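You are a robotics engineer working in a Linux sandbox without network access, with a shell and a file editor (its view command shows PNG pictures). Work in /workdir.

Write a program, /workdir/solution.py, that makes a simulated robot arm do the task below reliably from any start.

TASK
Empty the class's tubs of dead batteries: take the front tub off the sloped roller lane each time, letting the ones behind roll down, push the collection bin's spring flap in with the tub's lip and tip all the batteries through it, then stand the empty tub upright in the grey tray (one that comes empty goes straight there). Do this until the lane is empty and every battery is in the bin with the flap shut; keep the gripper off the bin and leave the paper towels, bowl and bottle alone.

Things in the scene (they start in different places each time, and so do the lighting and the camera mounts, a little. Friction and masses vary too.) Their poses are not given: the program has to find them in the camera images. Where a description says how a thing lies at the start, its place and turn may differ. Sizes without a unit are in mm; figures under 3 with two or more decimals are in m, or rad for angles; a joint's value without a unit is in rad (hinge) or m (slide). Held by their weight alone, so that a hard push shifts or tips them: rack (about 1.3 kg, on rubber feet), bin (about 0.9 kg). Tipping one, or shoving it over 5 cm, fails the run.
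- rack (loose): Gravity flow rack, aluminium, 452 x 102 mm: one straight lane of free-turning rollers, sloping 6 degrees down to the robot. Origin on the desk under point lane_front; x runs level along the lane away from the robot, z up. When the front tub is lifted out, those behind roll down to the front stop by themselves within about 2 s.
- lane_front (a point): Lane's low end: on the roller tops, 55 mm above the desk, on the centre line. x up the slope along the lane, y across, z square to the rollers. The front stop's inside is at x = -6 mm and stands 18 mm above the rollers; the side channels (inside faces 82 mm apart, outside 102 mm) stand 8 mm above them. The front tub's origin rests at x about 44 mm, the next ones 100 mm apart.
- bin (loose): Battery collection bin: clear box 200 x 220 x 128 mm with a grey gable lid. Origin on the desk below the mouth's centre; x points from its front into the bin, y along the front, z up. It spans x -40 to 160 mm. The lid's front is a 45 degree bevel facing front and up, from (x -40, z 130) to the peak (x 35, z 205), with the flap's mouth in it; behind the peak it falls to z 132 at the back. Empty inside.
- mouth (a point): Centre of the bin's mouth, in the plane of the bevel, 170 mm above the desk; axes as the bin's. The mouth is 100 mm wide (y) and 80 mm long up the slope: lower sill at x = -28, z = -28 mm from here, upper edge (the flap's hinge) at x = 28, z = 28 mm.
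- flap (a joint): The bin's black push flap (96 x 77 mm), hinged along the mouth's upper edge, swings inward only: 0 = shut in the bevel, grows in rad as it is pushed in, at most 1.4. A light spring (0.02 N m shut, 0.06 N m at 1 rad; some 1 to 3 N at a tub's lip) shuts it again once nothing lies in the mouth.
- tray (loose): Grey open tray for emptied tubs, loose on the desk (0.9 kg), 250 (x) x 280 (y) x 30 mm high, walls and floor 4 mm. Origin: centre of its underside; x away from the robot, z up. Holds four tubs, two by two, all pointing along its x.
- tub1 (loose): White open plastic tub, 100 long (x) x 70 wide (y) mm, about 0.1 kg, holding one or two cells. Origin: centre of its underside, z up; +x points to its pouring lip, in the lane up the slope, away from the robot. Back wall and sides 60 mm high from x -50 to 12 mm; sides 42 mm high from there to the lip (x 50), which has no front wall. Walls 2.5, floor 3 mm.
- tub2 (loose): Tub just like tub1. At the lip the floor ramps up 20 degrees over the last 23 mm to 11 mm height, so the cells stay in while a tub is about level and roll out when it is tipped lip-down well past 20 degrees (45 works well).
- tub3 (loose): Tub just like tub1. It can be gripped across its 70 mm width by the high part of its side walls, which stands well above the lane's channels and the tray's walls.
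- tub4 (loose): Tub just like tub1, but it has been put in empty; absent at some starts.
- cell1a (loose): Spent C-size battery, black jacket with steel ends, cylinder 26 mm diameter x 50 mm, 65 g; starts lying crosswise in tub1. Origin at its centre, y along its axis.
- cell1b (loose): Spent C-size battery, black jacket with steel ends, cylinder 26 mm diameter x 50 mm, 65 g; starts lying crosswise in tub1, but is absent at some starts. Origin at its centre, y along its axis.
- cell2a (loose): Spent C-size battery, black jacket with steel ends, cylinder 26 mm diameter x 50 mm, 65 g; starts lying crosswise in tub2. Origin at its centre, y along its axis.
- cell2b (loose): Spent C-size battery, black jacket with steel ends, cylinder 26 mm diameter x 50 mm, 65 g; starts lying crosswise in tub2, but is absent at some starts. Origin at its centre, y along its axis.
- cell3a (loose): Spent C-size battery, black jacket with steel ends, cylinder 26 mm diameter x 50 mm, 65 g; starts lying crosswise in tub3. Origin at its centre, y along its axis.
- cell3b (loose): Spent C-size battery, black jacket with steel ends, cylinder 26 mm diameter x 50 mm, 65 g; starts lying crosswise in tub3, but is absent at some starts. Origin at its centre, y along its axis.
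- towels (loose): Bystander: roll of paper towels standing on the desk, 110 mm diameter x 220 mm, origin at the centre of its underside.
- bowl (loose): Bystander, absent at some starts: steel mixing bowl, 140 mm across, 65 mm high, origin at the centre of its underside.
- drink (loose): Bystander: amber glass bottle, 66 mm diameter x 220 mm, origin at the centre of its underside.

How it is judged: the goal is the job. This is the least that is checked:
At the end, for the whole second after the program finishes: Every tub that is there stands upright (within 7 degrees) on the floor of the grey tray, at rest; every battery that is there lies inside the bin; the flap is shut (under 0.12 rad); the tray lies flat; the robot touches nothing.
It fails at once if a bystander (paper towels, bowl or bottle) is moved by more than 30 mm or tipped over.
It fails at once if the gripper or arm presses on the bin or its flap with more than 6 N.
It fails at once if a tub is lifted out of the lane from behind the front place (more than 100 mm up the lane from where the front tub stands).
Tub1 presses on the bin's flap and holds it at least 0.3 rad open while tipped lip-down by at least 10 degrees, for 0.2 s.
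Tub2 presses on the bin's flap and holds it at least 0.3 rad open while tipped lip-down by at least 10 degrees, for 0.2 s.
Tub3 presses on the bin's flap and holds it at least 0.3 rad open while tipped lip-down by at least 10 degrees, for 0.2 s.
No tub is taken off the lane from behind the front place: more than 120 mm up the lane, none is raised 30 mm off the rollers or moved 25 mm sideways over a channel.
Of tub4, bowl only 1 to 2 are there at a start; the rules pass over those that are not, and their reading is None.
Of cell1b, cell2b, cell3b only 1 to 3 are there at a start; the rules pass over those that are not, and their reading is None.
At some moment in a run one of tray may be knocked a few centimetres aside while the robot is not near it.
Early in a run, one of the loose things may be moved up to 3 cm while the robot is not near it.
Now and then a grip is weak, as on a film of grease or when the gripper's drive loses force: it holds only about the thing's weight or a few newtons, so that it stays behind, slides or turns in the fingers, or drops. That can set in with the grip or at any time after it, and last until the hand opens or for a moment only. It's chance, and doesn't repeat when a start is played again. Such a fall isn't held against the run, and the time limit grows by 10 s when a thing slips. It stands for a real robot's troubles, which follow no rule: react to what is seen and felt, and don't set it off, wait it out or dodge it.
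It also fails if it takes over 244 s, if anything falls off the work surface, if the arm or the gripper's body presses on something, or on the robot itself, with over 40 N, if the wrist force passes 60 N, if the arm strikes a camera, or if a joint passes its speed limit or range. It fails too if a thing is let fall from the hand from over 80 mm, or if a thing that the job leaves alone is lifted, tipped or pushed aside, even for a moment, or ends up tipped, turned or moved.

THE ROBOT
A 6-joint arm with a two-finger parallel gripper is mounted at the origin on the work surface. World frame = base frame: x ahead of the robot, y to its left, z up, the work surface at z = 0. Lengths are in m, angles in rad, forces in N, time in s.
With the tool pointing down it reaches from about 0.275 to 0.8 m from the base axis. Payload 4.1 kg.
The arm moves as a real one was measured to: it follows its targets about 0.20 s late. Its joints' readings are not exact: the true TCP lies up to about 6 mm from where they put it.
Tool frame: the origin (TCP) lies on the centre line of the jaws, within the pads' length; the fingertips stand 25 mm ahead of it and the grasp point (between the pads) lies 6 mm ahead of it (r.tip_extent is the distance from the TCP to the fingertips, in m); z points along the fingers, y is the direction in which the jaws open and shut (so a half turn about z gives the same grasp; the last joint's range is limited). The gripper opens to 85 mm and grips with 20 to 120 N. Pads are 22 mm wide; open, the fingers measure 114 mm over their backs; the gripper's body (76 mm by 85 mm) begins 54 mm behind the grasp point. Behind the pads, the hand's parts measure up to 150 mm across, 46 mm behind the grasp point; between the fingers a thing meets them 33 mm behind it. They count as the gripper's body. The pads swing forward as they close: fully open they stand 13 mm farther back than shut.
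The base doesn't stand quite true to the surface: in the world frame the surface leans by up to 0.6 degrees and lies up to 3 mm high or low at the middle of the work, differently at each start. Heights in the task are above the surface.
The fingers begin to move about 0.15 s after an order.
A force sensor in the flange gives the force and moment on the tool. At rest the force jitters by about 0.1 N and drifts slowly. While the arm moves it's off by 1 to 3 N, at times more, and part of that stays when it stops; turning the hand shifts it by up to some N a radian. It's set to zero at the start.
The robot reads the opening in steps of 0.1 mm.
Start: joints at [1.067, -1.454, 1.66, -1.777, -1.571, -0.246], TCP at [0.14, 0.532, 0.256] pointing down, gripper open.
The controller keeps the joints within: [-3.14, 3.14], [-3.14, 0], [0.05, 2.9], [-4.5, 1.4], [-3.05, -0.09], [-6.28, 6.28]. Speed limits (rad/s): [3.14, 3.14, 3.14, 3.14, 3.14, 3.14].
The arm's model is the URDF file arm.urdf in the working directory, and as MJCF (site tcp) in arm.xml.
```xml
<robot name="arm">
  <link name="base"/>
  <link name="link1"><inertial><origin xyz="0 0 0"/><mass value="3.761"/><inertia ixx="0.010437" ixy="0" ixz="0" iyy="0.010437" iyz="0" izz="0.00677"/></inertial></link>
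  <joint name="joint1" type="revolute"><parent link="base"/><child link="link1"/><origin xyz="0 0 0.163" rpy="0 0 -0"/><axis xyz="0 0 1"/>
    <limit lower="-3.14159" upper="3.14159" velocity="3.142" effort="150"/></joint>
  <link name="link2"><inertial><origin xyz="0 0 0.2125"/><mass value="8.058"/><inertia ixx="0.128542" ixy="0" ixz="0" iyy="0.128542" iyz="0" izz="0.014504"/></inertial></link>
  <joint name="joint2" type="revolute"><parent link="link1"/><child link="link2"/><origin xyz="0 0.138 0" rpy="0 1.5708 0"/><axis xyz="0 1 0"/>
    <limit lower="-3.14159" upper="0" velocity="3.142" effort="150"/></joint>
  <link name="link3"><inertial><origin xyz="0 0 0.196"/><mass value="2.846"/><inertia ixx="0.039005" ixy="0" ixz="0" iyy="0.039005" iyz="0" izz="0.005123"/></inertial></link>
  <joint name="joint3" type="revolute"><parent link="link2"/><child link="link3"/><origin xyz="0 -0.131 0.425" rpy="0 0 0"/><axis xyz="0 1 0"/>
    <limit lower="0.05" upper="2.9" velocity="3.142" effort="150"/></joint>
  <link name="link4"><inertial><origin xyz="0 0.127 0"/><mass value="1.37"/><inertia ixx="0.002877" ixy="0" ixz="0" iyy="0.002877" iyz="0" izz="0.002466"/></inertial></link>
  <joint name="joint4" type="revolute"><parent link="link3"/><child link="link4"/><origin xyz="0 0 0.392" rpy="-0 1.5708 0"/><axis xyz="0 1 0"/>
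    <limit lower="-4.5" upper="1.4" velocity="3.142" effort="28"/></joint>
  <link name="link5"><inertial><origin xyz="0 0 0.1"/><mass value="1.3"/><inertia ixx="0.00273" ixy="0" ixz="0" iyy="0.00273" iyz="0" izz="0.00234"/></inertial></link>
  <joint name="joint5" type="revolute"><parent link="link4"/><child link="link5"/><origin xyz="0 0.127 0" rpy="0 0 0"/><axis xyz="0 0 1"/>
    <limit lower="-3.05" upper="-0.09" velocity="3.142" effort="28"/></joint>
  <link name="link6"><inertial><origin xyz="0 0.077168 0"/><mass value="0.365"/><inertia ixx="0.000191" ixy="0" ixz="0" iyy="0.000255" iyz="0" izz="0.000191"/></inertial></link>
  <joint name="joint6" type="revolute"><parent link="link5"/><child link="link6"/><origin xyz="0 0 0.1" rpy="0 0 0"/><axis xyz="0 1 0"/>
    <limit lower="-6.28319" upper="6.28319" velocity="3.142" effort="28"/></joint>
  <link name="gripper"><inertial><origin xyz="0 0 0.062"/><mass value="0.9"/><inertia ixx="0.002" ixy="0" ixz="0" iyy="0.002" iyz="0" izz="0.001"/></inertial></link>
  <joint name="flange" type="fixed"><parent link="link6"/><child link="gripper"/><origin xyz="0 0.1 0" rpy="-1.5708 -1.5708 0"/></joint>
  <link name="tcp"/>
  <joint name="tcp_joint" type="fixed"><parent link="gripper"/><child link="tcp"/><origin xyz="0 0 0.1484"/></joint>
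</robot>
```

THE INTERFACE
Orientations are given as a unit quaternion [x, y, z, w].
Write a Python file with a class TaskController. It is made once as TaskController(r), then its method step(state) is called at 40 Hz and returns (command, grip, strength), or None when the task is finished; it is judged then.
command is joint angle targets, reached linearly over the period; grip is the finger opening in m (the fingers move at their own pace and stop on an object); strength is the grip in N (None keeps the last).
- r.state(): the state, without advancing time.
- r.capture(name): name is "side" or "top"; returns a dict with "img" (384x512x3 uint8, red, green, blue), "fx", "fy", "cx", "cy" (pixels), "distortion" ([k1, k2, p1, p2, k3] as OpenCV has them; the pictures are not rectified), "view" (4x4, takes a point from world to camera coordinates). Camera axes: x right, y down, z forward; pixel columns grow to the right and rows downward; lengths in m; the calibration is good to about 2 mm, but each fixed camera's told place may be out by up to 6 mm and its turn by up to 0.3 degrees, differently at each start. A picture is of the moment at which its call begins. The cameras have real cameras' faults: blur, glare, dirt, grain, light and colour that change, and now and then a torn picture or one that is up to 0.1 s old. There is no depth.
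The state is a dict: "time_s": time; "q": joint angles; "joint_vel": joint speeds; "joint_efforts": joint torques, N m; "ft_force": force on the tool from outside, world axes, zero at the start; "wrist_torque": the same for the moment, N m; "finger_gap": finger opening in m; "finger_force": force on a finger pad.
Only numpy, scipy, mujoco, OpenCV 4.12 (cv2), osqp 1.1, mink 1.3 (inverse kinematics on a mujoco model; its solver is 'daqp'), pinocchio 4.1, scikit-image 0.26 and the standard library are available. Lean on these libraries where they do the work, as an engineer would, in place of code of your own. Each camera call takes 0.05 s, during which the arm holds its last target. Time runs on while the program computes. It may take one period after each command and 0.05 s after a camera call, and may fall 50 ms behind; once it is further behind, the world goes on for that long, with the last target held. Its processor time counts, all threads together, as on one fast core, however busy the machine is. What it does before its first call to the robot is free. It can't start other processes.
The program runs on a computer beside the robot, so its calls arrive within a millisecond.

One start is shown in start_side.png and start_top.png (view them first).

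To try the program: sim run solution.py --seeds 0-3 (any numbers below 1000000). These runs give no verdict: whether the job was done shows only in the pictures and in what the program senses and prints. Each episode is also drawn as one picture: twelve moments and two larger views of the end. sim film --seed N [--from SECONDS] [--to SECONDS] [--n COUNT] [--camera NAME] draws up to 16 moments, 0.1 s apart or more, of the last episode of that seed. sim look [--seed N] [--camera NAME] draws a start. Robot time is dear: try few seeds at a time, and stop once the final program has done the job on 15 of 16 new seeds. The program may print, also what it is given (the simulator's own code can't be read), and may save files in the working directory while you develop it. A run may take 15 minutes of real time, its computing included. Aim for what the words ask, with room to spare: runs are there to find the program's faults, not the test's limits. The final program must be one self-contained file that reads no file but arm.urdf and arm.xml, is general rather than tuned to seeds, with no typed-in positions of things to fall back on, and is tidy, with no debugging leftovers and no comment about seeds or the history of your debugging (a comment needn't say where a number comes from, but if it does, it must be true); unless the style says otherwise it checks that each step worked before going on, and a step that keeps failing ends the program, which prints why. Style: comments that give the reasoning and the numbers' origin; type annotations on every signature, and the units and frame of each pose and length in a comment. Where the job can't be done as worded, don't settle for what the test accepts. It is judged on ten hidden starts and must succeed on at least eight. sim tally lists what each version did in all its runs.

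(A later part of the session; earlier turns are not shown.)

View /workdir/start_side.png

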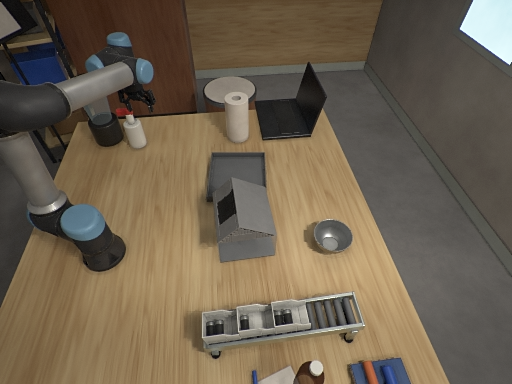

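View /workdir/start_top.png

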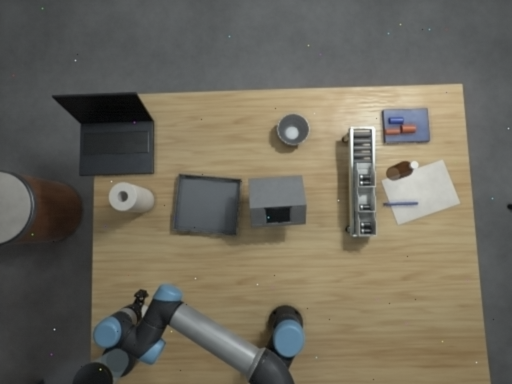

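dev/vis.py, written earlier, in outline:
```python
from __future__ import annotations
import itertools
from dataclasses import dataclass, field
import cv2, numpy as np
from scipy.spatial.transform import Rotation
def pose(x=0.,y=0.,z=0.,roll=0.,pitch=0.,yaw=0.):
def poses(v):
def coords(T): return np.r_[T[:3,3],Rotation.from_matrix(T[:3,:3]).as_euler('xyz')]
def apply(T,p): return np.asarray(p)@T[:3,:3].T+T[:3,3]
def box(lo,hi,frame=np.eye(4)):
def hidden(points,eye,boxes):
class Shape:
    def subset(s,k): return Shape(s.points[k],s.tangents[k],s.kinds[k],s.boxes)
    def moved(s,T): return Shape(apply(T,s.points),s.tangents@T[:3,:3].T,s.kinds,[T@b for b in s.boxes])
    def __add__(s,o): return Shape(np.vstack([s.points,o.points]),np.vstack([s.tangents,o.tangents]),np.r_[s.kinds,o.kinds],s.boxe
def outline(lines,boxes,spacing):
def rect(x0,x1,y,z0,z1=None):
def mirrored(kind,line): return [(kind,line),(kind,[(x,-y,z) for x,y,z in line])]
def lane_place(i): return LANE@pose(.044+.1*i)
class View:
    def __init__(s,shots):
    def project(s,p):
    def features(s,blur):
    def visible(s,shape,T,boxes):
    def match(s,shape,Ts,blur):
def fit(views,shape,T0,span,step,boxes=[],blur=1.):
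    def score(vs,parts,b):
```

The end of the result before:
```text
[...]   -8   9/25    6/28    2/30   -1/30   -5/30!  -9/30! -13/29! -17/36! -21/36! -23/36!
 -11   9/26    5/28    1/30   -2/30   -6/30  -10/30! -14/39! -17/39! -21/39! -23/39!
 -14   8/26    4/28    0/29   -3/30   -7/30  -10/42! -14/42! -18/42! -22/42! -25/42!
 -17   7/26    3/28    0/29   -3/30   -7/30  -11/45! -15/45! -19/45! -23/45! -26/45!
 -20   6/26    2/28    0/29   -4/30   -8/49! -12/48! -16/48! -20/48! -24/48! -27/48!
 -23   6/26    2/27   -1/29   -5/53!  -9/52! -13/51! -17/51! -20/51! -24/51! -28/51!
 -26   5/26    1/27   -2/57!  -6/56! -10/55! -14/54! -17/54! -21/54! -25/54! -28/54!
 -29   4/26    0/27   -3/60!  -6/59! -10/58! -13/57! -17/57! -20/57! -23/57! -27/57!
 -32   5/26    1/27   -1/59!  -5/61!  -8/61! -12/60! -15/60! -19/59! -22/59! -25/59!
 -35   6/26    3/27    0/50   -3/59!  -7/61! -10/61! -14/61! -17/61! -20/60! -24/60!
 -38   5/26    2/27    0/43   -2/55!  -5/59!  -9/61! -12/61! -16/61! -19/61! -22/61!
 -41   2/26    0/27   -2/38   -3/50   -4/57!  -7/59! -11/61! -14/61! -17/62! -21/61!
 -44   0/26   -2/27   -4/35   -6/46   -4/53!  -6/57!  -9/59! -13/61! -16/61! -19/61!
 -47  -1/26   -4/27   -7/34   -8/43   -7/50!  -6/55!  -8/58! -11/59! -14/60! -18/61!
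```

```bash
cd /workdir; cat > dev/probe.py <<'E'
import sys; sys.path.insert(0,'/workdir/dev')
E
cat dev/vis.py > dev/probe.py; cat >> dev/probe.py <<'E'
import mujoco, mink, pickle, hashlib
from scipy.ndimage import uniform_filter1d
DT=.025
TOOL=pose(roll=np.pi)
class TaskController:
    def __init__(s,r):
        s.r=r; s.m=mujoco.MjModel.from_xml_path('arm.xml'); s.d=mujoco.MjData(s.m)
        s.cfg=mink.Configuration(s.m); s.task=mink.FrameTask('tcp','site',1.,.3)
        s.st=r.state(); s.q=np.array(s.st['q']); s.grip=.085; s.log=[]; s.pics={}; s.tag=''
        s.tool=min((pose(roll=np.pi),pose(pitch=np.pi)),key=lambda t:abs(coords(s.tcp(s.q)@inv(t))[5]))
        s.T=s.fk(s.q); print(coords(s.T),s.tool); s.gen=s.run()
    def tcp(s,q):
        s.d.qpos[:]=q; mujoco.mj_kinematics(s.m,s.d); T=np.eye(4); T[:3,3]=s.d.site_xpos[0]; T[:3,:3]=s.d.site_xmat[0].reshape(3,3); return T
    def fk(s,q): return s.tcp(q)@inv(s.tool)
    def set(s,T):
        s.T=T; s.cfg.update(s.q); s.task.set_target(mink.SE3.from_matrix(T@s.tool))
        for _ in range(2): s.cfg.integrate_inplace(mink.solve_ik(s.cfg,[s.task],1.,'daqp',1e-6),1.)
        s.q=s.cfg.q.copy()
    def move(s,*Ts,v=.3,w=1.,wait=.35):
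        P=np.array([coords(T) for T in (s.T,*Ts)]); d=np.diff(P,axis=0)
        t=np.r_[0,np.cumsum(np.maximum(np.linalg.norm(d[:,:3],axis=1)/v,np.linalg.norm(d[:,3:],axis=1)/w)+1e-6)]
        ts=np.arange(-.25,t[-1]+.275,DT); X=np.array([np.interp(ts,t,c) for c in P.T]).T
        for _ in range(2): X=uniform_filter1d(X,11,axis=0,mode='nearest')
        for T in poses(X): s.set(T); yield
        yield from s.wait(wait)
    def wait(s,t):
        for _ in range(round(t/DT)): yield
    def snap(s,name):
        d={c:[s.r.capture(c) for _ in range(3)] for c in ('side','top')}; d['q']=s.st['q']; d['T']=s.fk(s.st['q']); d['gap']=s.st['finger_gap']; s.pics[name]=d
        return [View(d[c]) for c in ('side','top')]
    def guard(s,dirn,dist,v,lim):
        T0=s.T.copy(); f0=np.array(s.st['ft_force'])
        for x in np.arange(0,dist,v*DT):
            s.set(pose(*np.array(dirn)*x)@T0); yield
            if (f0-s.st['ft_force'])@dirn>lim:
                T=s.fk(s.st['q']); s.set(pose(*-np.array(dirn)*.001)@T); return T
    def run(s):
        V=s.snap('start'); L=RACK+TUB.moved(lane_place(0))+TUB.moved(lane_place(1))+TUB.moved(lane_place(2))
        rack=find(V,L)[0][0]; bn=find(V,BIN)[0][0]; tray=find(V,TRAY)[0][0]; s.pics['poses']=(rack,bn,tray)
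        print([coords(a).round(3) for a in (rack,bn,tray)])
        s.tag='go'; p=bn@pose(-.13)
        s.grip=0
        yield from s.move(pose(.25,.45,.27),p@pose(z=.2),p@pose(z=.04))
        s.tag='touch'; T=yield from s.guard((0,0,-1),.035,.01,4); print('touch',coords(T)); yield from s.wait(.4); s.snap('touch_bin')
        s.tag='go'; s.grip=.085
        yield from s.move(p@pose(z=.2)); s.snap('open_bin')
        p=rack@pose(-.09); s.grip=0
        yield from s.move(pose(.32,0,.2),p@pose(z=.2),p@pose(z=.04))
        s.tag='touch'; T=yield from s.guard((0,0,-1),.035,.01,4); print('touch',coords(T)); yield from s.wait(.4); s.snap('touch_rack'); dz=T[2,3]-.025
        s.tag='go'; s.grip=.085
        yield from s.move(p@pose(z=.1)); s.snap('open_rack')
        yield from s.move(p@pose(z=.2),pose(.32,-.1,.2,yaw=1.57,pitch=0)); s.snap('open_turn')
        G=pose(-.015,0,.043,pitch=-np.radians(10)); tub=pose(z=dz)@rack@lane_place(0)
        yield from s.move(tub@pose(z=.09)@G,tub@pose(z=.045)@G); s.snap('hover')
        s.tag='descend'; T=yield from s.guard(-tub[:3,2],.045,.02,5); print('hit',T); yield from s.wait(.4)
        s.tag='close'; s.grip=.06; yield from s.wait(1.); s.snap('closed')
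        s.tag='lift'; yield from s.move(tub@pose(z=.025)@G,tub@pose(-.02,0,.085)@G,v=.08); s.snap('lifted')
        lip=lambda x,z,phi: pose(z=dz)@bn@pose(x*MM,0,.17+z*MM,pitch=np.radians(phi))@pose(-.05,0,-.011)@G
        s.tag='go'; yield from s.move(pose(.33,0,.2,pitch=-.27),lip(-65,-5,-5)); s.snap('prepour')
        s.tag='enter'; yield from s.move(lip(-6,-10,0),v=.05); s.snap('enter')
        s.tag='tip'; yield from s.move(lip(2,-14,25),lip(8,-16,50),v=.03,w=.4); s.snap('tipped')
        s.tag='creep'; T=yield from s.guard(bn[:3,0],.016,.005,4); print('creep',None if T is None else coords(inv(lip(8,-16,50))@T)); yield from s.wait(1); s.snap('poured')
        s.tag='out'; yield from s.move(lip(8,-16,50),lip(2,-14,25),lip(-6,-10,0),lip(-65,-5,-5),v=.05,w=.5); s.snap('out')
        slot=pose(z=dz)@tray@pose(.055,.06,.004)
        s.tag='go'; yield from s.move(pose(.33,slot[1,3],.2,pitch=-.17),slot@pose(z=.12)@G,slot@pose(z=.012)@G); s.snap('over')
        s.tag='place'; T=yield from s.guard((0,0,-1),.025,.01,4); print('place',coords(T)); s.grip=.085; yield from s.wait(.6)
        s.tag='go'; yield from s.move(slot@pose(z=.15)@G,pose(.3,-.2,.2)); s.snap('end')
    def step(s,st):
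        s.st={k:np.array(v) for k,v in st.items()}
        s.log.append((st['time_s'],s.tag,coords(s.T),coords(s.fk(st['q'])),s.st))
        try: next(s.gen)
        except StopIteration:
            h=hashlib.md5(np.asarray(s.pics['start']['top'][0]['view']).tobytes()).hexdigest()[:6]
            pickle.dump((s.log,s.pics),open(f'/workdir/data/probe_{h}.pkl','wb')); return None
        return s.q,s.grip,60.
E
time sim run dev/probe.py --seeds 2; ls pics
```

```text
seed 2: ran (57.61 s, 1.43 s of it while the program computed)
  peaks (forces smoothed over 0.04 s; joint_speed as a share of its limit): {'wrist_N': 30.06, 'joint_speed': 0.38}
  printed:
    [ 1.40204146e-01  5.31811875e-01  2.56305335e-01 -6.34085927e-06
      4.45740875e-06  1.31300767e+00] [[ 1.0000000e+00  0.0000000e+00  0.0000000e+00  0.0000000e+00]
     [ 0.0000000e+00 -1.0000000e+00 -1.2246468e-16  0.0000000e+00]
     [ 0.0000000e+00  1.2246468e-16 -1.0000000e+00  0.0000000e+00]
     [ 0.0000000e+00  0.0000000e+00  0.0000000e+00  1.0000000e+00]]
    [array([ 0.396, -0.315,  0.   ,  0.   ,  0.   , -0.093]), array([ 0.508,  0.412,  0.   ,  0.   ,  0.   , -0.083]), array([ 0.527,  0.106,  0.   ,  0.   ,  0.   , -0.082])]
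    touch [ 3.78850991e-01  4.22756916e-01  2.56838942e-02  1.56342264e-05
     -1.04755522e-05 -8.30723268e-02]
    touch [ 3.06814617e-01 -3.06653273e-01  2.04418292e-02 -3.29527809e-05
     -1.41852229e-05 -9.26723266e-02]
    hit None
    creep None
    place [ 5.71888809e-01  1.62747933e-01  4.70456935e-02 -1.52006392e-05
     -1.74362153e-01 -8.24636350e-02]
seed 2 drawn, picture: /workdir/pics/film_21_2.png
1 run
a.png
film_21_2.png
look_1.png
look_2.png
look_3.png
look_4.png
m_side.png
m_top.png
o_08e5c6.png
o_2183a2.png
o_233547.png
o_29bdb4.png
o_47b0dc.png
o_52c3d7.png
o_565652.png
o_5bba26.png
o_7a01da.png
o_84231c.png
o_8b55d0.png
o_96d87a.png
o_b7c470.png
o_b864f8.png
o_d721f6.png
o_d8808b.png
o_e195e4.png
o_e3ce14.png
o_e87869.png
o_eea4ed.png

real	4m30.024s
user	0m0.070s
sys	0m0.035s
```

```bash
cd /workdir; rm pics/o_*; python -c "import matplotlib; print(matplotlib.__version__)"; cat > dev/t2.py <<'E'
import sys,pickle,glob; sys.path.insert(0,'dev')
from vis import *
log,pics=pickle.load(open(glob.glob('data/probe_*')[0],'rb'))
ims={'side':[],'top':[]}
for n,d in pics.items():
    if n in('poses','start'): continue
    for c in ims:
        v=View(d[c]); u=v.project(d['T'][:3,3]).astype(int); h=36
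        im=cv2.resize(cv2.getRectSubPix(v.rgb[...,::-1].astype(np.uint8).copy(),(2*h,2*h),tuple(map(float,u))),None,fx=6,fy=6,interpolation=cv2.INTER_CUBIC); cv2.putText(im,n,(5,20),0,.7,(0,0,255),2); ims[c].append(im)
for c,l in ims.items():
    while len(l)%4: l.append(l[0]*0)
    cv2.imwrite(f'pics/p_{c}.png',np.vstack([np.hstack(l[i:i+4]) for i in range(0,len(l),4)]))
np.set_printoptions(suppress=True,precision=2,linewidth=170)
for i,(t,tag,c,m,st) in enumerate(log):
    if i%(4 if tag in('touch','close','place','creep') else 12)==0: print('%.2f'%t,tag,(c[:3]*1000).round(1),((m-c)[:3]*1000).round(1),st['ft_force'],st['wrist_torque'],st['finger_gap'].round(4),st['finger_force'].round(1))
E
python dev/t2.py
```

View /workdir/pics/p_side.png

View /workdir/pics/p_top.png

View /workdir/pics/film_21_2.png

```text
0.00  [140.2 531.8 256.3] [0. 0. 0.] [0. 0. 0.] [-0.  0.  0.] 0.0854 0.0
2.03 go [145.1 528.1 256.9] [-4.2  3.1 -0.5] [ 0.1  -0.02 -0.19] [ 0.01  0.02 -0.  ] 0.0663 0.0
2.33 go [167.4 511.6 259.7] [-14.4  10.8  -1.8] [-0.26  0.03 -0.36] [0.03 0.03 0.  ] 0.0201 0.0
2.63 go [192.5 492.9 262.8] [-16.   12.1  -2. ] [-0.33 -1.22 -0.02] [ 0.01  0.   -0.01] 0.0 0.0
2.93 go [217.6 474.2 266. ] [-16.   12.1  -2. ] [-1.5  -0.09 -0.69] [ 0.01 -0.   -0.02] 0.0 0.0
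3.23 go [245.2 455.6 266.9] [-18.4  12.    0.1] [-1.53 -2.29 -0.14] [ 0.01  0.   -0.03] 0.0 0.0
3.53 go [305.  438.4 240.1] [-40.5  11.5  19.2] [-1.53 -0.53  0.72] [ 0.    0.06 -0.03] 0.0 0.0
3.83 go [368.8 424.9 189.4] [-37.3   9.   34.3] [-2.2  -0.72  1.35] [-0.01 -0.06 -0.03] 0.0 0.0
4.13 go [378.8 422.8 105.7] [-5.   1.9 54.2] [-1.55 -1.67  0.57] [-0.02 -0.08 -0.02] 0.0 0.0
4.43 go [378.8 422.8  44.8] [ 0.4  0.5 34. ] [-1.96 -0.67 -0.39] [ 0.   -0.01 -0.03] 0.0 0.0
4.73 go [378.8 422.8  40. ] [0.  0.  3.5] [-0.76 -0.77  0.52] [-0.01 -0.   -0.01] 0.0 0.0
5.03 touch [378.8 422.8  39.5] [-0.  -0.   0.7] [-1.67 -0.74 -0.04] [ 0.   -0.01 -0.02] 0.0 0.0
5.13 touch [378.8 422.8  38.5] [0.  0.  1.4] [-1.39 -1.11  0.34] [ 0.   -0.01 -0.01] 0.0 0.0
5.23 touch [378.8 422.8  37.5] [0.  0.  1.7] [-1.62 -1.04  0.68] [-0.   -0.01 -0.01] 0.0 0.0
5.33 touch [378.8 422.8  36.5] [0.  0.  1.8] [-1.72 -1.04  0.46] [-0.01 -0.01 -0.02] 0.0 0.0
5.43 touch [378.8 422.8  35.5] [0.  0.  1.9] [-2.03 -0.51  1.05] [-0.02 -0.01 -0.03] 0.0 0.0
5.53 touch [378.8 422.8  34.5] [0.  0.  1.9] [-2.22 -0.77  0.64] [-0.   -0.01 -0.02] 0.0 0.0
5.63 touch [378.8 422.8  33.5] [0.  0.  1.9] [-1.99 -1.01  0.71] [-0.01 -0.01 -0.03] 0.0 0.0
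5.73 touch [378.8 422.8  32.5] [-0.   0.   1.9] [-1.46 -1.39  0.9 ] [-0.01 -0.01 -0.01] 0.0 0.0
5.83 touch [378.8 422.8  31.5] [-0.   0.   1.9] [-1.71 -1.17  1.18] [-0.01 -0.01 -0.02] 0.0 0.0
5.93 touch [378.8 422.8  30.5] [0.  0.  1.9] [-2.14 -1.08  0.74] [-0.   -0.02 -0.03] 0.0 0.0
6.03 touch [378.8 422.8  29.5] [-0.   0.   1.9] [-1.77 -0.46  0.68] [-0.02 -0.01 -0.02] 0.0 0.0
6.13 touch [378.8 422.8  28.5] [ 0.  -0.   1.9] [-1.58 -0.84  0.47] [ 0.01 -0.   -0.03] 0.0 0.0
6.23 touch [378.8 422.8  27.5] [-0.   0.   1.9] [-1.03 -1.1   0.48] [-0.01  0.01 -0.02] 0.0 0.0
6.33 touch [378.8 422.8  26.5] [ 0.  -0.   1.9] [-0.72 -1.6   0.08] [-0.01 -0.01 -0.  ] 0.0 0.0
6.43 touch [378.8 422.8  25.5] [0.  0.  1.9] [-1.4  -1.24  0.45] [-0.01  0.   -0.02] 0.0 0.0
6.53 touch [378.8 422.8  24.5] [0.  0.  1.9] [-1.42 -1.47  0.41] [ 0.01 -0.01 -0.02] 0.0 0.0
6.63 touch [378.9 422.8  26.7] [ 0.   0.  -1.1] [-8.13 -5.39 15.65] [-1.24  1.61 -0.02] 0.0 7.8
6.73 touch [378.9 422.8  26.7] [-0.  0. -1.] [-3.42 -2.49  3.03] [-0.4   0.42 -0.03] 0.0 1.4
6.83 touch [378.9 422.8  26.7] [ 0.   0.  -0.6] [-1.62 -0.99  0.46] [ 0.01 -0.02 -0.02] 0.0 0.0
6.93 touch [378.9 422.8  26.7] [ 0.   0.  -0.3] [-1.57 -0.93  0.39] [-0.   -0.01 -0.02] 0.0 0.0
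7.43 go [378.9 422.8  27.9] [ 0.   0.  -1.2] [-1.87 -0.97  0.39] [-0.   -0.02 -0.02] 0.0 0.0
7.73 go [378.8 422.8  72.9] [ -0.1  -0.1 -33.9] [-1.86 -0.78 -1.47] [ 0.01  0.   -0.02] 0.0395 0.0
8.03 go [378.8 422.8 159.6] [  0.8   0.5 -54.4] [-1.86 -0.3  -0.7 ] [ 0.02 -0.01 -0.02] 0.0822 0.0
8.33 go [378.8 422.8 199.3] [  0.8   0.5 -21.1] [-1.46 -1.12  0.66] [ 0.02 -0.01 -0.02] 0.085 0.0
8.63 go [378.8 422.8 200. ] [ 0.1  0.1 -1.4] [-1.65 -1.72 -0.33] [ 0.01 -0.01 -0.02] 0.085 0.0
9.23 go [378.5 420.6 200. ] [ 0.3  2.1 -0. ] [-1.15 -1.24 -0.72] [ 0.03 -0.01 -0.02] 0.085 0.0
9.53 go [371.5 370.1 200. ] [ 5.2 36.7  0. ] [-1.72 -0.16  0.04] [ 0.14 -0.02 -0.03] 0.0435 0.0
9.83 go [359.2 281.6 200. ] [ 8.8 55.3  0.6] [-0.77 -0.13 -0.6 ] [ 0.   -0.01 -0.02] 0.0001 0.0
10.13 go [346.8 192.5 200. ] [ 9.4 56.3  0.8] [-1.3  -1.47  0.05] [ 0.01 -0.01 -0.02] 0.0 0.0
10.43 go [334.4 103.3 200. ] [ 9.5 56.2  0.7] [-1.91 -0.98  0.37] [ 0.    0.   -0.02] 0.0 0.0
10.73 go [322.7  14.1 200. ] [ 8.9 56.4  0.4] [-1.73 -0.67 -0.51] [ 0.01 -0.01 -0.03] 0.0 0.0
11.03 go [316.7 -75.6 200. ] [ 5.4 57.4  0.1] [-1.63 -0.41 -0.26] [ 0.    0.02 -0.02] 0.0 0.0
11.33 go [ 312.9 -165.5  200. ] [ 4.4 58.   0.2] [-2.5  -0.9  -0.91] [ 0.   -0.01 -0.  ] 0.0 0.0
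11.63 go [ 309.  -254.7  199.3] [ 4.1 57.5  1.2] [-1.85 -0.33 -0.8 ] [ 0.01 -0.01 -0.02] 0.0 0.0
11.93 go [ 306.9 -304.6  159.2] [ 2.2 27.3 31.1] [-1.39 -1.17  1.79] [-0.13 -0.   -0.03] 0.0 0.0
12.23 go [ 306.8 -306.6   74.5] [ 0.8  1.1 52.3] [-0.07 -2.01  0.87] [-0.03 -0.01 -0.03] 0.0 0.0
12.53 go [ 306.8 -306.6   40.3] [ 0.2 -0.4 17.6] [-1.85 -1.32 -0.7 ] [-0.    0.   -0.01] 0.0 0.0
12.83 go [ 306.8 -306.6   40. ] [-0.   0.   1.1] [-2.22 -0.95  0.81] [ 0.   -0.   -0.03] 0.0 0.0
13.03 touch [ 306.8 -306.6   39.5] [-0.   0.   0.7] [-1.52 -1.12  0.1 ] [ 0.01  0.   -0.01] 0.0 0.0
13.13 touch [ 306.8 -306.6   38.5] [ 0.  -0.   1.4] [-1.93 -1.17  0.56] [ 0.01 -0.   -0.02] 0.0 0.0
13.23 touch [ 306.8 -306.6   37.5] [ 0.  -0.   1.7] [-2.15 -1.03  0.43] [ 0.02 -0.   -0.03] 0.0 0.0
13.33 touch [ 306.8 -306.6   36.5] [ 0.  -0.   1.8] [-1.85 -1.22  0.57] [ 0.01 -0.01 -0.02] 0.0 0.0
13.43 touch [ 306.8 -306.6   35.5] [-0.  -0.   1.9] [-2.14 -1.65  0.4 ] [ 0.02  0.   -0.02] 0.0 0.0
13.53 touch [ 306.8 -306.6   34.5] [ 0.  -0.   1.9] [-2.18 -0.81  0.5 ] [ 0.    0.   -0.05] 0.0 0.0
13.63 touch [ 306.8 -306.6   33.5] [-0.  -0.   1.9] [-0.97 -0.89  0.5 ] [ 0.    0.01 -0.01] 0.0 0.0
13.73 touch [ 306.8 -306.6   32.5] [ 0.  -0.   1.9] [-1.4  -0.77  0.14] [ 0.01 -0.   -0.01] 0.0 0.0
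13.83 touch [ 306.8 -306.6   31.5] [ 0.  -0.   1.9] [-1.07 -1.18  0.23] [ 0.02  0.01 -0.02] 0.0 0.0
13.93 touch [ 306.8 -306.6   30.5] [-0.  -0.   1.9] [-0.92 -1.16 -0.14] [ 0.    0.01 -0.01] 0.0 0.0
14.03 touch [ 306.8 -306.6   29.5] [-0.  -0.   1.9] [-1.57 -1.16 -0.29] [ 0.   -0.01 -0.02] 0.0 0.0
14.13 touch [ 306.8 -306.6   28.5] [ 0.  -0.   1.9] [-1.24 -0.7   0.44] [ 0.   -0.   -0.02] 0.0 0.0
14.23 touch [ 306.8 -306.6   27.5] [-0.  -0.   1.9] [-1.26 -0.71  0.26] [ 0.01  0.01 -0.01] 0.0 0.0
14.33 touch [ 306.8 -306.6   26.5] [ 0.  -0.   1.9] [-1.43 -0.25  0.42] [ 0.01 -0.   -0.04] 0.0 0.0
14.43 touch [ 306.8 -306.6   25.5] [-0.  -0.   1.9] [-1.71 -0.93  0.16] [ 0.02 -0.01 -0.03] 0.0 0.0
14.53 touch [ 306.8 -306.6   24.5] [ 0.  -0.   1.9] [-1.78 -0.88  0.06] [ 0.01  0.01 -0.02] 0.0 0.0
14.63 touch [ 306.8 -306.6   23.5] [-0.   0.   1.9] [-1.24 -0.68  0.77] [ 0.01  0.   -0.02] 0.0 0.0
14.73 touch [ 306.8 -306.6   22.5] [ 0.  -0.   1.9] [-1.41 -0.86  0.23] [ 0.01 -0.01 -0.02] 0.0 0.0
14.83 touch [ 306.8 -306.6   21.5] [-0.  -0.   1.9] [-2.1  -1.18  0.17] [ 0.01  0.   -0.04] 0.0 0.0
14.93 touch [ 306.8 -306.6   20.5] [ 0.  -0.   1.9] [-1.57 -0.78 -0.15] [ 0.    0.   -0.03] 0.0 0.0
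15.03 touch [ 306.8 -306.6   19.5] [0.  0.  1.9] [-2.03 -0.87  0.54] [ 0.   -0.01 -0.02] 0.0 0.0
15.13 touch [ 306.8 -306.6   18.5] [ 0.  -0.   1.9] [-4.69  2.59 13.14] [ 0.97  0.64 -0.03] 0.0 6.5
15.23 touch [ 306.8 -306.7   21.4] [ 0.  -0.1 -1. ] [-7.59  7.4  19.98] [ 2.33  1.51 -0.02] 0.0 9.6
15.33 touch [ 306.8 -306.7   21.4] [ 0.  -0.  -0.7] [-2.12 -0.51  0.46] [-0.   -0.   -0.02] 0.0 0.0
15.43 touch [ 306.8 -306.7   21.4] [ 0.  -0.  -0.3] [-1.5  -0.81  0.7 ] [ 0.01  0.   -0.03] 0.0 0.0
15.53 touch [ 306.8 -306.7   21.4] [ 0.  -0.  -0.1] [-1.89 -0.61  0.91] [-0.01  0.   -0.03] 0.0 0.0
16.13 go [ 306.8 -306.7   39.1] [ -0.1   0.1 -15.2] [-1.93 -0.95 -1.21] [ 0.02 -0.01 -0.03] 0.0207 0.0
16.43 go [ 306.8 -306.6   93.7] [  0.2  -0.5 -31.5] [-1.85 -0.42 -0.31] [ 0.02 -0.01 -0.03] 0.0653 0.0
16.73 go [ 306.8 -306.6  100. ] [ 0.2 -0.3 -3.9] [-1.85 -1.58 -0.17] [ 0.02  0.   -0.03] 0.085 0.0
17.33 go [ 306.8 -306.6  100.1] [-0.  -0.  -0.1] [-1.91 -1.07 -1.09] [ 0.03 -0.01 -0.02] 0.085 0.0
17.63 go [ 306.8 -306.6  127.7] [ -0.1   0.1 -22.5] [-1.81 -1.3  -1.07] [ 0.02 -0.   -0.02] 0.085 0.0
17.93 go [ 307.4 -298.   191.6] [ -0.1  -8.  -36.9] [-2.27 -2.03 -0.57] [-0.01 -0.02 -0.02] 0.085 0.0
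18.23 go [ 309.5 -264.2  200. ] [ -1.1 -22.1  -5. ] [-0.64 -1.64  0.3 ] [-0.01 -0.   -0.02] 0.085 0.0
18.53 go [ 311.9 -226.9  200. ] [ -1.3 -23.9  -0.2] [-0.98 -1.02 -1.29] [ 0.03  0.   -0.03] 0.085 0.0
18.83 go [ 314.3 -189.6  200. ] [ -1.3 -24.    0.1] [ 0.09 -0.88 -0.08] [ 0.01  0.   -0.02] 0.085 0.0
19.13 go [ 316.7 -152.3  200. ] [ -1.3 -24.    0.1] [ 0.59 -1.6  -0.33] [ 0.02  0.02 -0.02] 0.085 0.0
19.43 go [ 319. -116.  200.] [ -1.2 -23.    0.1] [-0.08  0.1  -0.86] [ 0.01  0.01 -0.01] 0.085 0.0
19.73 go [ 320.  -100.2  200. ] [-0.4 -8.4  0. ] [ 0.21 -0.57 -0.06] [ 0.07  0.02 -0.02] 0.085 0.0
20.03 go [ 320. -100.  200.] [-0.  -0.6  0. ] [-0.01 -0.38 -0.12] [ 0.01  0.02 -0.01] 0.085 0.0
20.63 go [ 320.6 -101.5  199.9] [-0.6  1.4  0.1] [-0.42 -0.29 -0.34] [ 0.02  0.02 -0.01] 0.085 0.0
20.93 go [ 330.9 -125.8  198.3] [-7.2 17.3  1.2] [ 0.1   0.98 -0.11] [0.04 0.04 0.02] 0.085 0.0
21.23 go [ 347.1 -164.2  195.8] [-10.   24.5   1.8] [-1.13  1.45 -0.5 ] [-0.07  0.03  0.  ] 0.085 0.0
21.53 go [ 363.3 -202.7  193.2] [-10.2  25.    1.8] [-0.03 -0.16 -0.25] [-0.14  0.1   0.  ] 0.085 0.0
21.83 go [ 379.6 -241.2  190.7] [-10.2  25.    1.7] [-0.03 -1.99 -0.71] [-0.14  0.22 -0.02] 0.085 0.0
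22.13 go [ 395.8 -279.7  188.2] [-10.2  24.9   1.7] [-1.72 -1.25  0.99] [-0.12  0.3  -0.02] 0.085 0.0
22.43 go [ 410.7 -311.5  172. ] [-9.  18.9 13.2] [-2.21 -1.35  0.59] [-0.05  0.39 -0.04] 0.085 0.0
22.73 go [ 415.9 -316.8  141.9] [-2.8  2.9 15.5] [-2.31 -1.04  0.24] [-0.    0.44 -0.03] 0.085 0.0
23.03 go [ 416.  -316.8  141. ] [-0.2  0.2  1.2] [-1.86 -0.94  0.51] [ 0.04  0.45 -0.04] 0.085 0.0
23.63 descend [ 416.2 -316.8  138.5] [-0.2  0.   2.3] [-2.4  -0.93  0.88] [ 0.04  0.44 -0.03] 0.085 0.0
23.93 descend [ 416.9 -316.9  132.5] [-0.4  0.   3.8] [-2.04 -0.84  0.3 ] [ 0.03  0.44 -0.02] 0.085 0.0
24.23 descend [ 417.5 -316.9  126.6] [-0.4  0.   3.8] [-1.05 -0.63  0.77] [ 0.03  0.46 -0.02] 0.085 0.0
24.53 descend [ 418.1 -317.   120.6] [-0.4 -0.1  4. ] [-2.29 -2.32  1.7 ] [-0.27  0.44 -0.1 ] 0.085 0.6
24.83 descend [ 418.7 -317.   114.6] [-0.4 -0.1  4. ] [-2.24 -1.98  1.36] [-0.24  0.44 -0.11] 0.085 0.5
25.13 descend [ 419.4 -317.1  108.7] [-0.4 -0.1  4. ] [-1.66 -2.05  1.37] [-0.24  0.43 -0.11] 0.085 0.5
25.43 descend [ 420.  -317.2  102.7] [-0.4 -0.1  4. ] [-2.65 -1.76  1.32] [-0.23  0.43 -0.1 ] 0.085 0.5
25.73 descend [ 420.6 -317.2   96.7] [-0.4 -0.1  4. ] [-2.33 -1.5   1.04] [-0.18  0.43 -0.09] 0.085 0.4
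26.03 descend [ 420.6 -317.2   96.7] [-0.  -0.1  0.4] [-1.35 -1.71  1.38] [-0.19  0.44 -0.09] 0.085 0.4
26.23 close [ 420.6 -317.2   96.7] [ 0.  -0.1  0.1] [-1.47 -2.31  1.49] [-0.16  0.44 -0.08] 0.085 0.4
26.33 close [ 420.6 -317.2   96.7] [ 0.  -0.2  0.2] [-2.14 -2.18  1.41] [-0.23  0.46 -0.11] 0.0794 0.5
26.43 close [ 420.6 -317.2   96.7] [ 0.2 -0.8  0.8] [-3.5  -3.35  8.51] [-0.46  0.37 -0.28] 0.0694 65.1
26.53 close [ 420.6 -317.2   96.7] [ 0.2 -0.8  0.8] [-3.32 -4.13  7.97] [-0.76  0.35 -0.39] 0.0694 65.2
26.63 close [ 420.6 -317.2   96.7] [ 0.2 -0.8  0.8] [-3.25 -4.42  7.94] [-0.77  0.35 -0.4 ] 0.0694 65.2
26.73 close [ 420.6 -317.2   96.7] [ 0.2 -0.8  0.8] [-3.16 -4.52  7.99] [-0.77  0.34 -0.41] 0.0694 65.2
26.83 close [ 420.6 -317.2   96.7] [ 0.2 -0.8  0.8] [-2.98 -4.49  7.83] [-0.77  0.35 -0.41] 0.0694 65.2
26.93 close [ 420.6 -317.2   96.7] [ 0.2 -0.8  0.8] [-3.2  -4.43  7.79] [-0.76  0.35 -0.41] 0.0694 65.2
27.03 close [ 420.6 -317.2   96.7] [ 0.2 -0.8  0.8] [-3.49 -4.42  7.85] [-0.76  0.35 -0.39] 0.0694 65.2
27.13 close [ 420.6 -317.2   96.7] [ 0.2 -0.8  0.8] [-3.22 -4.54  7.88] [-0.77  0.35 -0.4 ] 0.0694 65.2
27.53 lift [ 420.6 -317.2   96.9] [ 0.2 -0.8  0.6] [-3.33 -4.87  7.63] [-0.77  0.34 -0.4 ] 0.0694 65.2
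27.83 lift [ 419.5 -317.1  107.2] [ 0.7 -0.6 -7.8] [-0.82 -7.58 -4.04] [-1.54  0.27 -0.8 ] 0.0694 68.6
28.13 lift [ 413.9 -316.6  129.7] [  4.2  -0.3 -14.1] [ 3.6  -1.53 -2.48] [-0.08 -0.86 -0.11] 0.0694 68.5
28.43 lift [ 404.3 -315.7  151.6] [  6.1  -0.6 -14.3] [-1.22 -0.82 -2.96] [ 0.09  0.68 -0.02] 0.0694 68.6
28.73 lift [ 395.  -314.8  172.1] [  5.8  -0.6 -13. ] [-0.74 -0.7  -2.42] [ 0.07  0.56 -0.02] 0.0694 68.6
29.03 lift [ 392.  -314.6  178.7] [ 1.5 -0.2 -3.6] [-1.99 -1.26 -2.81] [ 0.08  0.56 -0.02] 0.0694 68.6
29.33 lift [ 392.  -314.6  178.7] [ 0.   0.1 -0.4] [-2.03 -1.24 -2.47] [ 0.07  0.55 -0.01] 0.0694 68.6
29.93 go [ 390.6 -307.3  179.2] [ 1.3 -6.6 -0.6] [-2.27 -2.04 -2.87] [ 0.01  0.55 -0.03] 0.0694 68.6
30.23 go [ 377.5 -241.1  183.7] [  8.9 -44.9  -3.1] [-1.93 -1.81 -1.75] [-0.08  0.53 -0.06] 0.0694 68.6
30.53 go [ 360.2 -153.   189.6] [ 11.7 -55.5  -3.1] [-1.8  -1.2  -3.05] [ 0.04  0.55 -0.01] 0.0694 68.6
30.83 go [342.8 -64.9 195.6] [ 12.2 -55.9  -3.2] [-2.61 -2.1  -1.95] [ 0.04  0.54 -0.02] 0.0694 68.6
31.13 go [334.1  23.6 198.8] [  5.8 -56.3  -1.4] [-2.36 -2.24 -2.14] [ 0.01  0.58 -0.01] 0.0694 68.6
31.43 go [342.4 112.9 196.4] [ -3.7 -57.9   1.4] [-1.21 -2.53 -1.59] [ 0.02  0.55 -0.02] 0.0694 68.6
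31.73 go [352.2 202.4 193.6] [ -4.8 -58.9   2.2] [-1.9  -2.71 -1.86] [ 0.03  0.53 -0.02] 0.0694 68.6
32.03 go [362.  291.8 190.8] [ -4.9 -59.    2.6] [-2.38 -1.3  -2.26] [ 0.04  0.52 -0.02] 0.0694 68.6
32.33 go [371.6 379.6 188. ] [ -4.7 -57.1   2.6] [-1.28 -0.25 -1.06] [ 0.06  0.51 -0.01] 0.0694 68.6
32.63 go [376.2 422.  186.7] [ -1.8 -23.3   1. ] [-1.78 -1.04 -2.02] [0.23 0.5  0.02] 0.0694 68.6
32.93 go [376.3 423.  186.7] [-0.2 -1.8 -0.2] [-2.05 -1.32 -2.18] [ 0.09  0.51 -0.  ] 0.0694 68.6
33.53 enter [376.7 422.9 186.7] [-0.4 -0.  -0.2] [-2.3  -1.62 -1.75] [ 0.06  0.51 -0.02] 0.0694 68.6
33.83 enter [385.1 422.2 186.8] [-6.3  0.5 -0.3] [-2.58 -1.32 -2.  ] [ 0.05  0.53 -0.02] 0.0694 68.6
34.13 enter [400. 421. 187.] [-9.5  0.8 -0.3] [-2.46 -1.41 -1.75] [ 0.05  0.47 -0.03] 0.0694 68.6
34.43 enter [414.9 419.7 187.2] [-9.7  0.8 -0.3] [-1.69 -0.7  -1.74] [ 0.05  0.43 -0.01] 0.0694 68.6
34.73 enter [429.7 418.5 187.3] [-9.5  0.8 -0.3] [-2.28 -0.97 -2.49] [ 0.04  0.37 -0.02] 0.0694 68.6
35.03 enter [437.4 417.9 187.4] [-4.3  0.3 -0.3] [-2.69 -1.05 -2.43] [ 0.04  0.35 -0.02] 0.0694 68.6
35.33 enter [437.6 417.9 187.4] [-0.4 -0.  -0.2] [-1.39 -0.89 -2.17] [ 0.04  0.39 -0.02] 0.0694 68.6
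35.93 tip [437.7 417.8 187.5] [-0.2 -0.  -0.3] [-1.72 -1.22 -2.08] [ 0.03  0.4  -0.01] 0.0694 68.6
36.23 tip [441.3 417.5 190.2] [-2.9  0.2 -2.3] [-2.44 -0.89 -2.2 ] [ 0.04  0.39 -0.02] 0.0694 68.6
36.53 tip [448.5 417.  195.5] [-4.6  0.4 -3.7] [-1.8  -1.18 -1.79] [ 0.03  0.22 -0.01] 0.0694 68.6
36.83 tip [455.7 416.4 200.8] [-4.6  0.4 -3.8] [-1.66 -0.65 -2.54] [ 0.03 -0.02 -0.02] 0.0694 69.0
37.13 tip [462.9 415.8 206.1] [-4.7  0.4 -3.7] [-1.07 -0.55 -2.02] [ 0.   -0.25 -0.02] 0.0694 69.1
37.43 tip [470.9 415.1 209.9] [-5.2  0.5 -2.7] [-3.02 -0.8  -2.18] [-0.02 -0.47 -0.03] 0.0694 69.1
37.73 tip [479.4 414.4 212.9] [-5.4  0.5 -2.2] [-2.07 -0.72 -2.25] [-0.05 -0.65 -0.01] 0.0694 69.1
38.03 tip [487.9 413.7 215.9] [-5.5  0.5 -2.1] [-2.76 -1.25 -1.89] [-0.03 -0.67  0.01] 0.0694 69.1
38.33 tip [496.  413.  218.7] [-5.2  0.5 -2. ] [-3.22 -0.65 -1.02] [-0.08 -0.74  0.03] 0.0694 69.1
38.63 tip [499.1 412.7 219.8] [-1.7  0.2 -0.8] [-2.95 -0.15 -1.54] [-0.03 -0.84 -0.  ] 0.0694 69.1
38.93 tip [499.2 412.7 219.8] [-0.2  0.  -0.2] [-3.33 -0.36 -1.46] [-0.05 -0.86  0.01] 0.0694 69.1
39.43 creep [499.4 412.7 219.8] [-0.4  0.1 -0.1] [-3.34 -0.18 -1.93] [-0.03 -0.89 -0.  ] 0.0694 69.1
39.53 creep [499.9 412.7 219.8] [-0.8  0.1 -0.1] [-3.41 -0.4  -2.08] [-0.04 -0.87  0.  ] 0.0694 69.1
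39.63 creep [500.4 412.6 219.8] [-1.   0.1 -0.1] [-3.58 -0.63 -2.12] [-0.05 -0.87  0.01] 0.0694 69.1
39.73 creep [500.9 412.6 219.8] [-1.1  0.1 -0.1] [-3.85 -1.19 -1.6 ] [-0.07 -0.86  0.01] 0.0694 69.1
39.83 creep [501.4 412.5 219.8] [-1.1  0.1 -0.1] [-3.85 -0.34 -2.13] [-0.08 -0.85  0.01] 0.0694 69.1
39.93 creep [501.9 412.5 219.8] [-1.1  0.1 -0.1] [-4.34 -0.55 -2.18] [-0.08 -0.85  0.02] 0.0694 69.1
40.03 creep [502.4 412.5 219.8] [-1.1  0.1 -0.1] [-4.41 -1.25 -1.99] [-0.09 -0.82  0.01] 0.0694 69.1
40.13 creep [502.9 412.4 219.8] [-1.2  0.1 -0.1] [-3.98 -1.28 -1.86] [-0.07 -0.8   0.01] 0.0694 69.1
40.23 creep [503.4 412.4 219.8] [-1.2  0.1 -0.1] [-3.95 -1.41 -1.52] [-0.07 -0.79  0.02] 0.0694 69.1
40.33 creep [503.9 412.3 219.8] [-1.2  0.1 -0.1] [-3.78 -1.21 -1.86] [-0.07 -0.8   0.01] 0.0694 69.1
40.43 creep [504.4 412.3 219.8] [-1.2  0.1 -0.1] [-3.41 -0.75 -1.72] [-0.05 -0.79 -0.  ] 0.0694 69.1
40.53 creep [504.9 412.3 219.8] [-1.2  0.1 -0.1] [-4.1  -0.86 -2.41] [-0.05 -0.81 -0.  ] 0.0694 69.1
40.63 creep [505.4 412.2 219.8] [-1.2  0.1 -0.1] [-4.28 -0.8  -1.88] [-0.06 -0.83 -0.02] 0.0694 69.1
40.73 creep [505.9 412.2 219.8] [-1.2  0.1 -0.1] [-3.9  -0.63 -2.4 ] [-0.04 -0.9  -0.05] 0.0694 69.1
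40.83 creep [506.4 412.1 219.8] [-1.2  0.1 -0.1] [-4.27 -0.25 -1.81] [ 0.04 -0.78 -0.11] 0.0694 71.2
40.93 creep [506.9 412.1 219.8] [-1.2  0.1 -0.1] [-3.87  0.13 -2.11] [ 0.02 -0.78 -0.1 ] 0.0692 73.0
41.03 creep [507.4 412.  219.8] [-1.2  0.2 -0.1] [-3.91 -0.65 -2.01] [ 0.01 -0.81 -0.09] 0.0692 74.5
41.13 creep [507.9 412.  219.8] [-1.2  0.2 -0.1] [-3.7  -0.56 -1.28] [-0.05 -0.84 -0.13] 0.0692 75.8
41.23 creep [508.4 412.  219.8] [-1.2  0.2 -0.1] [-3.98 -0.53 -1.26] [-0.   -0.79 -0.11] 0.0692 77.7
41.33 creep [508.9 411.9 219.8] [-1.2  0.2 -0.1] [-3.9  -0.54 -1.8 ] [-0.   -0.78 -0.11] 0.0692 77.7
41.43 creep [509.4 411.9 219.8] [-1.2  0.2 -0.1] [-3.78 -0.71 -1.48] [ 0.   -0.74 -0.12] 0.0692 77.7
41.53 creep [509.9 411.8 219.8] [-1.2  0.2 -0.1] [-3.67 -1.16 -1.7 ] [-0.01 -0.7  -0.11] 0.0692 77.7
41.63 creep [510.4 411.8 219.8] [-1.2  0.2 -0.1] [-3.95 -1.03 -1.76] [-0.01 -0.67 -0.1 ] 0.0692 77.7
41.73 creep [510.9 411.8 219.8] [-1.2  0.2 -0.1] [-4.57 -0.42 -0.98] [-0.02 -0.63 -0.11] 0.0692 77.6
41.83 creep [511.4 411.7 219.8] [-1.2  0.2 -0.1] [-4.51 -1.26 -1.38] [-0.05 -0.63 -0.11] 0.0692 77.6
41.93 creep [511.9 411.7 219.8] [-1.2  0.1 -0.1] [-4.41 -0.39 -1.93] [-0.06 -0.82 -0.08] 0.0692 77.7
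42.03 creep [512.4 411.6 219.8] [-1.2  0.1 -0.2] [-4.28 -0.43 -2.15] [-0.07 -0.87 -0.06] 0.0692 77.7
42.13 creep [512.9 411.6 219.8] [-1.1  0.1 -0.1] [-4.21 -0.65 -1.58] [-0.07 -0.85 -0.05] 0.0692 77.7
42.23 creep [513.4 411.6 219.8] [-1.2  0.1 -0.1] [-4.17 -0.87 -1.5 ] [-0.07 -0.83 -0.06] 0.0692 77.7
42.33 creep [513.9 411.5 219.8] [-1.2  0.1 -0.1] [-4.35 -0.59 -1.07] [-0.08 -0.83 -0.05] 0.0692 77.7
42.43 creep [514.4 411.5 219.8] [-1.2  0.1 -0.1] [-3.43 -1.01 -0.96] [-0.07 -0.81 -0.04] 0.0692 77.7
42.53 creep [514.9 411.4 219.8] [-1.2  0.1 -0.1] [-3.54 -0.81 -0.94] [-0.08 -0.77 -0.06] 0.0692 77.7
42.63 creep [515.  411.4 219.8] [-0.8  0.1 -0.1] [-3.67 -1.17 -0.86] [-0.08 -0.75 -0.04] 0.0692 77.7
42.73 creep [515.  411.4 219.8] [-0.5  0.1 -0.1] [-4.03 -1.05 -0.8 ] [-0.08 -0.73 -0.06] 0.0692 77.7
42.83 creep [515.  411.4 219.8] [-0.3  0.1 -0.1] [-4.11 -1.19 -1.03] [-0.07 -0.71 -0.06] 0.0692 77.7
42.93 creep [515.  411.4 219.8] [-0.2  0.1 -0.1] [-4.55 -1.2  -1.17] [-0.04 -0.73 -0.08] 0.0692 77.7
43.03 creep [515.  411.4 219.8] [-0.2  0.1 -0.1] [-4.47 -1.22 -1.11] [-0.04 -0.74 -0.09] 0.0692 77.7
43.13 creep [515.  411.4 219.8] [-0.2  0.1 -0.1] [-4.21 -1.   -0.83] [-0.03 -0.73 -0.07] 0.0692 77.7
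43.23 creep [515.  411.4 219.8] [-0.2  0.1 -0.1] [-4.17 -1.17 -0.97] [-0.04 -0.74 -0.08] 0.0692 77.7
43.33 creep [515.  411.4 219.8] [-0.2  0.1 -0.1] [-4.36 -1.07 -1.11] [-0.04 -0.73 -0.07] 0.0692 77.7
43.43 creep [515.  411.4 219.8] [-0.2  0.1 -0.1] [-4.38 -1.48 -1.03] [-0.03 -0.74 -0.08] 0.0692 77.7
43.53 creep [515.  411.4 219.8] [-0.2  0.1 -0.1] [-4.12 -1.17 -1.13] [-0.04 -0.74 -0.08] 0.0692 77.7
44.03 out [514.4 411.5 219.8] [ 0.3  0.  -0.1] [-4.22 -1.09 -0.76] [-0.03 -0.74 -0.07] 0.0692 77.7
44.33 out [505.1 412.2 219.7] [ 6.5 -0.5 -0.1] [-2.67 -0.16 -1.61] [ 0.02 -0.89 -0.08] 0.0692 77.6
44.63 out [492.1 413.3 217.3] [ 8.2 -0.6  1.6] [-1.09 -0.24 -0.82] [-0.08 -1.02 -0.01] 0.0692 77.6
44.93 out [480.4 414.3 213.2] [ 7.8 -0.5  2.4] [-1.32 -1.95 -1.15] [-0.06 -0.97 -0.  ] 0.0692 77.6
45.23 out [468.8 415.3 209. ] [ 7.6 -0.5  2.6] [-1.89 -1.03 -0.69] [-0.06 -0.74 -0.02] 0.0692 77.7
45.53 out [458.5 416.1 203. ] [ 6.6 -0.4  3.7] [-1.13 -1.61 -1.17] [-0.02 -0.46 -0.01] 0.0692 77.7
45.83 out [449.1 416.9 196. ] [ 6.2 -0.4  4.1] [-1.71 -1.01 -0.85] [-0.   -0.19 -0.03] 0.0692 77.7
46.13 out [439.2 417.7 189.4] [ 6.6 -0.4  3.6] [-1.84 -1.12 -0.41] [ 0.01  0.08 -0.01] 0.0692 77.7
46.43 out [425.8 418.8 187.3] [ 8.7 -0.7  0.8] [-1.79 -1.97 -1.17] [ 0.02  0.31 -0.01] 0.0692 77.8
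46.73 out [410.9 420.1 187.1] [ 9.5 -0.8  0. ] [-1.44 -1.12 -1.3 ] [ 0.03  0.37 -0.01] 0.0692 77.8
47.03 out [395.9 421.3 186.9] [ 9.6 -0.8 -0. ] [-0.75 -1.08 -1.63] [ 0.05  0.42 -0.  ] 0.0692 77.8
47.33 out [381.6 422.5 186.7] [ 8.9 -0.7 -0. ] [-1.15 -1.63 -1.35] [0.05 0.47 0.  ] 0.0692 77.8
47.63 out [376.3 423.  186.7] [ 2.7 -0.2 -0.1] [-1.54 -1.16 -1.87] [0.06 0.52 0.  ] 0.0692 77.8
47.93 out [376.3 423.  186.7] [ 0.1 -0.  -0.1] [-1.24 -0.2  -1.4 ] [ 0.04  0.5  -0.01] 0.0692 77.8
48.53 go [375.4 417.8 186.9] [ 0.8  4.8 -0.4] [-1.03 -0.68 -1.29] [0.09 0.49 0.01] 0.0692 77.8
48.83 go [364.5 356.5 190. ] [ 7.7 42.4 -2.2] [-1.94  0.86 -1.85] [0.19 0.46 0.  ] 0.0692 77.8
49.13 go [348.9 268.1 194.6] [11.  55.1 -2.1] [-1.38  0.62 -1.3 ] [ 0.04  0.43 -0.  ] 0.0692 77.8
49.43 go [340.7 185.9 197.8] [ 4.5 49.7 -0.8] [-0.86 -0.4  -1.59] [-0.04  0.42 -0.02] 0.0692 77.8
49.73 go [400.8 161.9 189. ] [-41.4  12.9   6.6] [-2.59 -1.26 -1.1 ] [-0.12  0.48 -0.05] 0.0692 77.8
50.03 go [489.7 162.3 175.2] [-56.4   0.8  10. ] [-3.02 -2.13 -1.83] [-0.01  0.34 -0.04] 0.0692 77.8
50.33 go [561.5 162.7 146.7] [-42.5  -0.1  22.7] [-1.18 -1.96  0.13] [ 0.01  0.22 -0.02] 0.0692 77.7
50.63 go [571.9 162.7  74.5] [-5.6 -0.  44.9] [-0.99 -1.64 -0.81] [ 0.03  0.22 -0.01] 0.0692 77.7
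50.93 go [571.9 162.7  54.4] [-0.3 -0.  10. ] [-1.25 -1.39 -1.86] [ 0.02  0.34 -0.02] 0.0692 77.7
51.23 go [571.9 162.7  54.4] [-0.1 -0.   0.4] [-1.61 -0.53 -1.26] [ 0.03  0.33 -0.01] 0.0692 77.7
51.63 place [571.9 162.7  54.2] [-0.1 -0.   0.1] [-1.56 -0.9  -0.92] [ 0.03  0.33 -0.01] 0.0692 77.7
51.73 place [571.9 162.7  53.2] [-0.1  0.   1. ] [-1.76 -0.74 -1.14] [ 0.04  0.32 -0.02] 0.0692 77.7
51.83 place [571.9 162.7  52.2] [-0.1 -0.   1.5] [-1.82 -0.52 -1.59] [ 0.02  0.32 -0.03] 0.0692 77.7
51.93 place [571.9 162.7  51.2] [-0.1  0.   1.7] [-1.64 -0.65 -0.98] [ 0.02  0.32 -0.02] 0.0692 77.7
52.03 place [571.9 162.7  50.2] [-0.1 -0.   1.8] [-1.5  -0.79 -0.6 ] [ 0.02  0.32 -0.02] 0.0692 77.7
52.13 place [571.9 162.7  49.2] [-0.1 -0.   1.8] [-0.47 -0.82 -0.43] [ 0.02  0.34 -0.02] 0.0692 77.7
52.23 place [571.9 162.7  48.2] [-0.1 -0.   1.8] [-1.5  -0.78 -0.42] [ 0.02  0.33 -0.02] 0.0692 77.7
52.33 place [571.9 162.7  47.2] [-0.1 -0.   1.8] [-1.58 -0.92 -1.14] [ 0.03  0.32 -0.03] 0.0692 77.7
52.43 place [571.9 162.7  46.2] [-0.1 -0.   1.8] [-1.43 -1.16 -1.47] [ 0.02  0.33 -0.01] 0.0692 77.7
52.53 place [571.9 162.7  45.2] [-0.  -0.   1.9] [-2.42 -1.45  2.75] [ 0.07  0.23 -0.03] 0.0692 78.1
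52.63 place [571.9 162.7  48. ] [ 0.3  0.  -1.1] [-1.   -0.51  2.26] [ 0.11 -0.24 -0.01] 0.0692 78.5
52.73 place [571.9 162.7  48. ] [ 0.   0.  -0.8] [-1.92 -1.69  0.14] [ 0.04  0.29 -0.02] 0.075 0.0
52.83 place [571.9 162.7  48. ] [ 0.   0.  -0.3] [-2.19 -1.36 -0.28] [ 0.02  0.26 -0.02] 0.0848 0.0
52.93 place [571.9 162.7  48. ] [ 0.   0.  -0.1] [-2.27 -1.77 -0.14] [ 0.03  0.27 -0.03] 0.085 0.0
53.03 place [571.9 162.7  48. ] [ 0.  0. -0.] [-1.95 -1.58 -0.24] [ 0.03  0.29 -0.02] 0.085 0.0
53.13 place [571.9 162.7  48. ] [ 0.  0. -0.] [-1.91 -1.22  0.15] [ 0.03  0.28 -0.02] 0.085 0.0
53.33 go [571.9 162.7  53.3] [-0.  -0.  -4.9] [-2.43 -1.18 -0.18] [ 0.02  0.26 -0.04] 0.085 0.0
53.63 go [571.9 162.7 115.6] [  0.   -0.  -43.7] [-2.63  0.03 -1.85] [ 0.03  0.3  -0.04] 0.085 0.0
53.93 go [559.2 145.8 184.7] [ 11.7  14.3 -39.7] [-1.06 -0.04 -0.24] [0.11 0.21 0.  ] 0.085 0.0
54.23 go [510.1  80.3 194.2] [32.3 41.6 -5.5] [-1.9  -0.19 -0.99] [ 0.09  0.2  -0.01] 0.085 0.0
54.53 go [456.1   8.3 195.7] [35.3 44.7 -0.6] [-2.26 -0.21 -0.05] [ 0.02  0.2  -0.01] 0.085 0.0
54.83 go [402.1 -63.7 197.2] [35.5 44.7 -0.5] [-1.02 -0.6  -0.25] [ 0.01  0.15 -0.02] 0.085 0.0
55.13 go [ 348.2 -135.7  198.7] [35.6 44.8 -0.7] [-1.26 -1.3  -0.02] [ 0.    0.09 -0.01] 0.085 0.0
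55.43 go [ 305.6 -192.5  199.8] [26.  32.3 -0.6] [-1.27 -0.81 -0.73] [-0.06  0.08 -0.02] 0.085 0.0
55.73 go [ 300. -200.  200.] [ 3.7  4.4 -0.1] [-1.6  -0.97  0.23] [-0.04  0.05 -0.  ] 0.085 0.0
Traceback (most recent call last):
  File "<string>", line 1, in <module>
    import matplotlib; print(matplotlib.__version__)
    ^^^^^^^^^^^^^^^^^
ModuleNotFoundError: No module named 'matplotlib'
```

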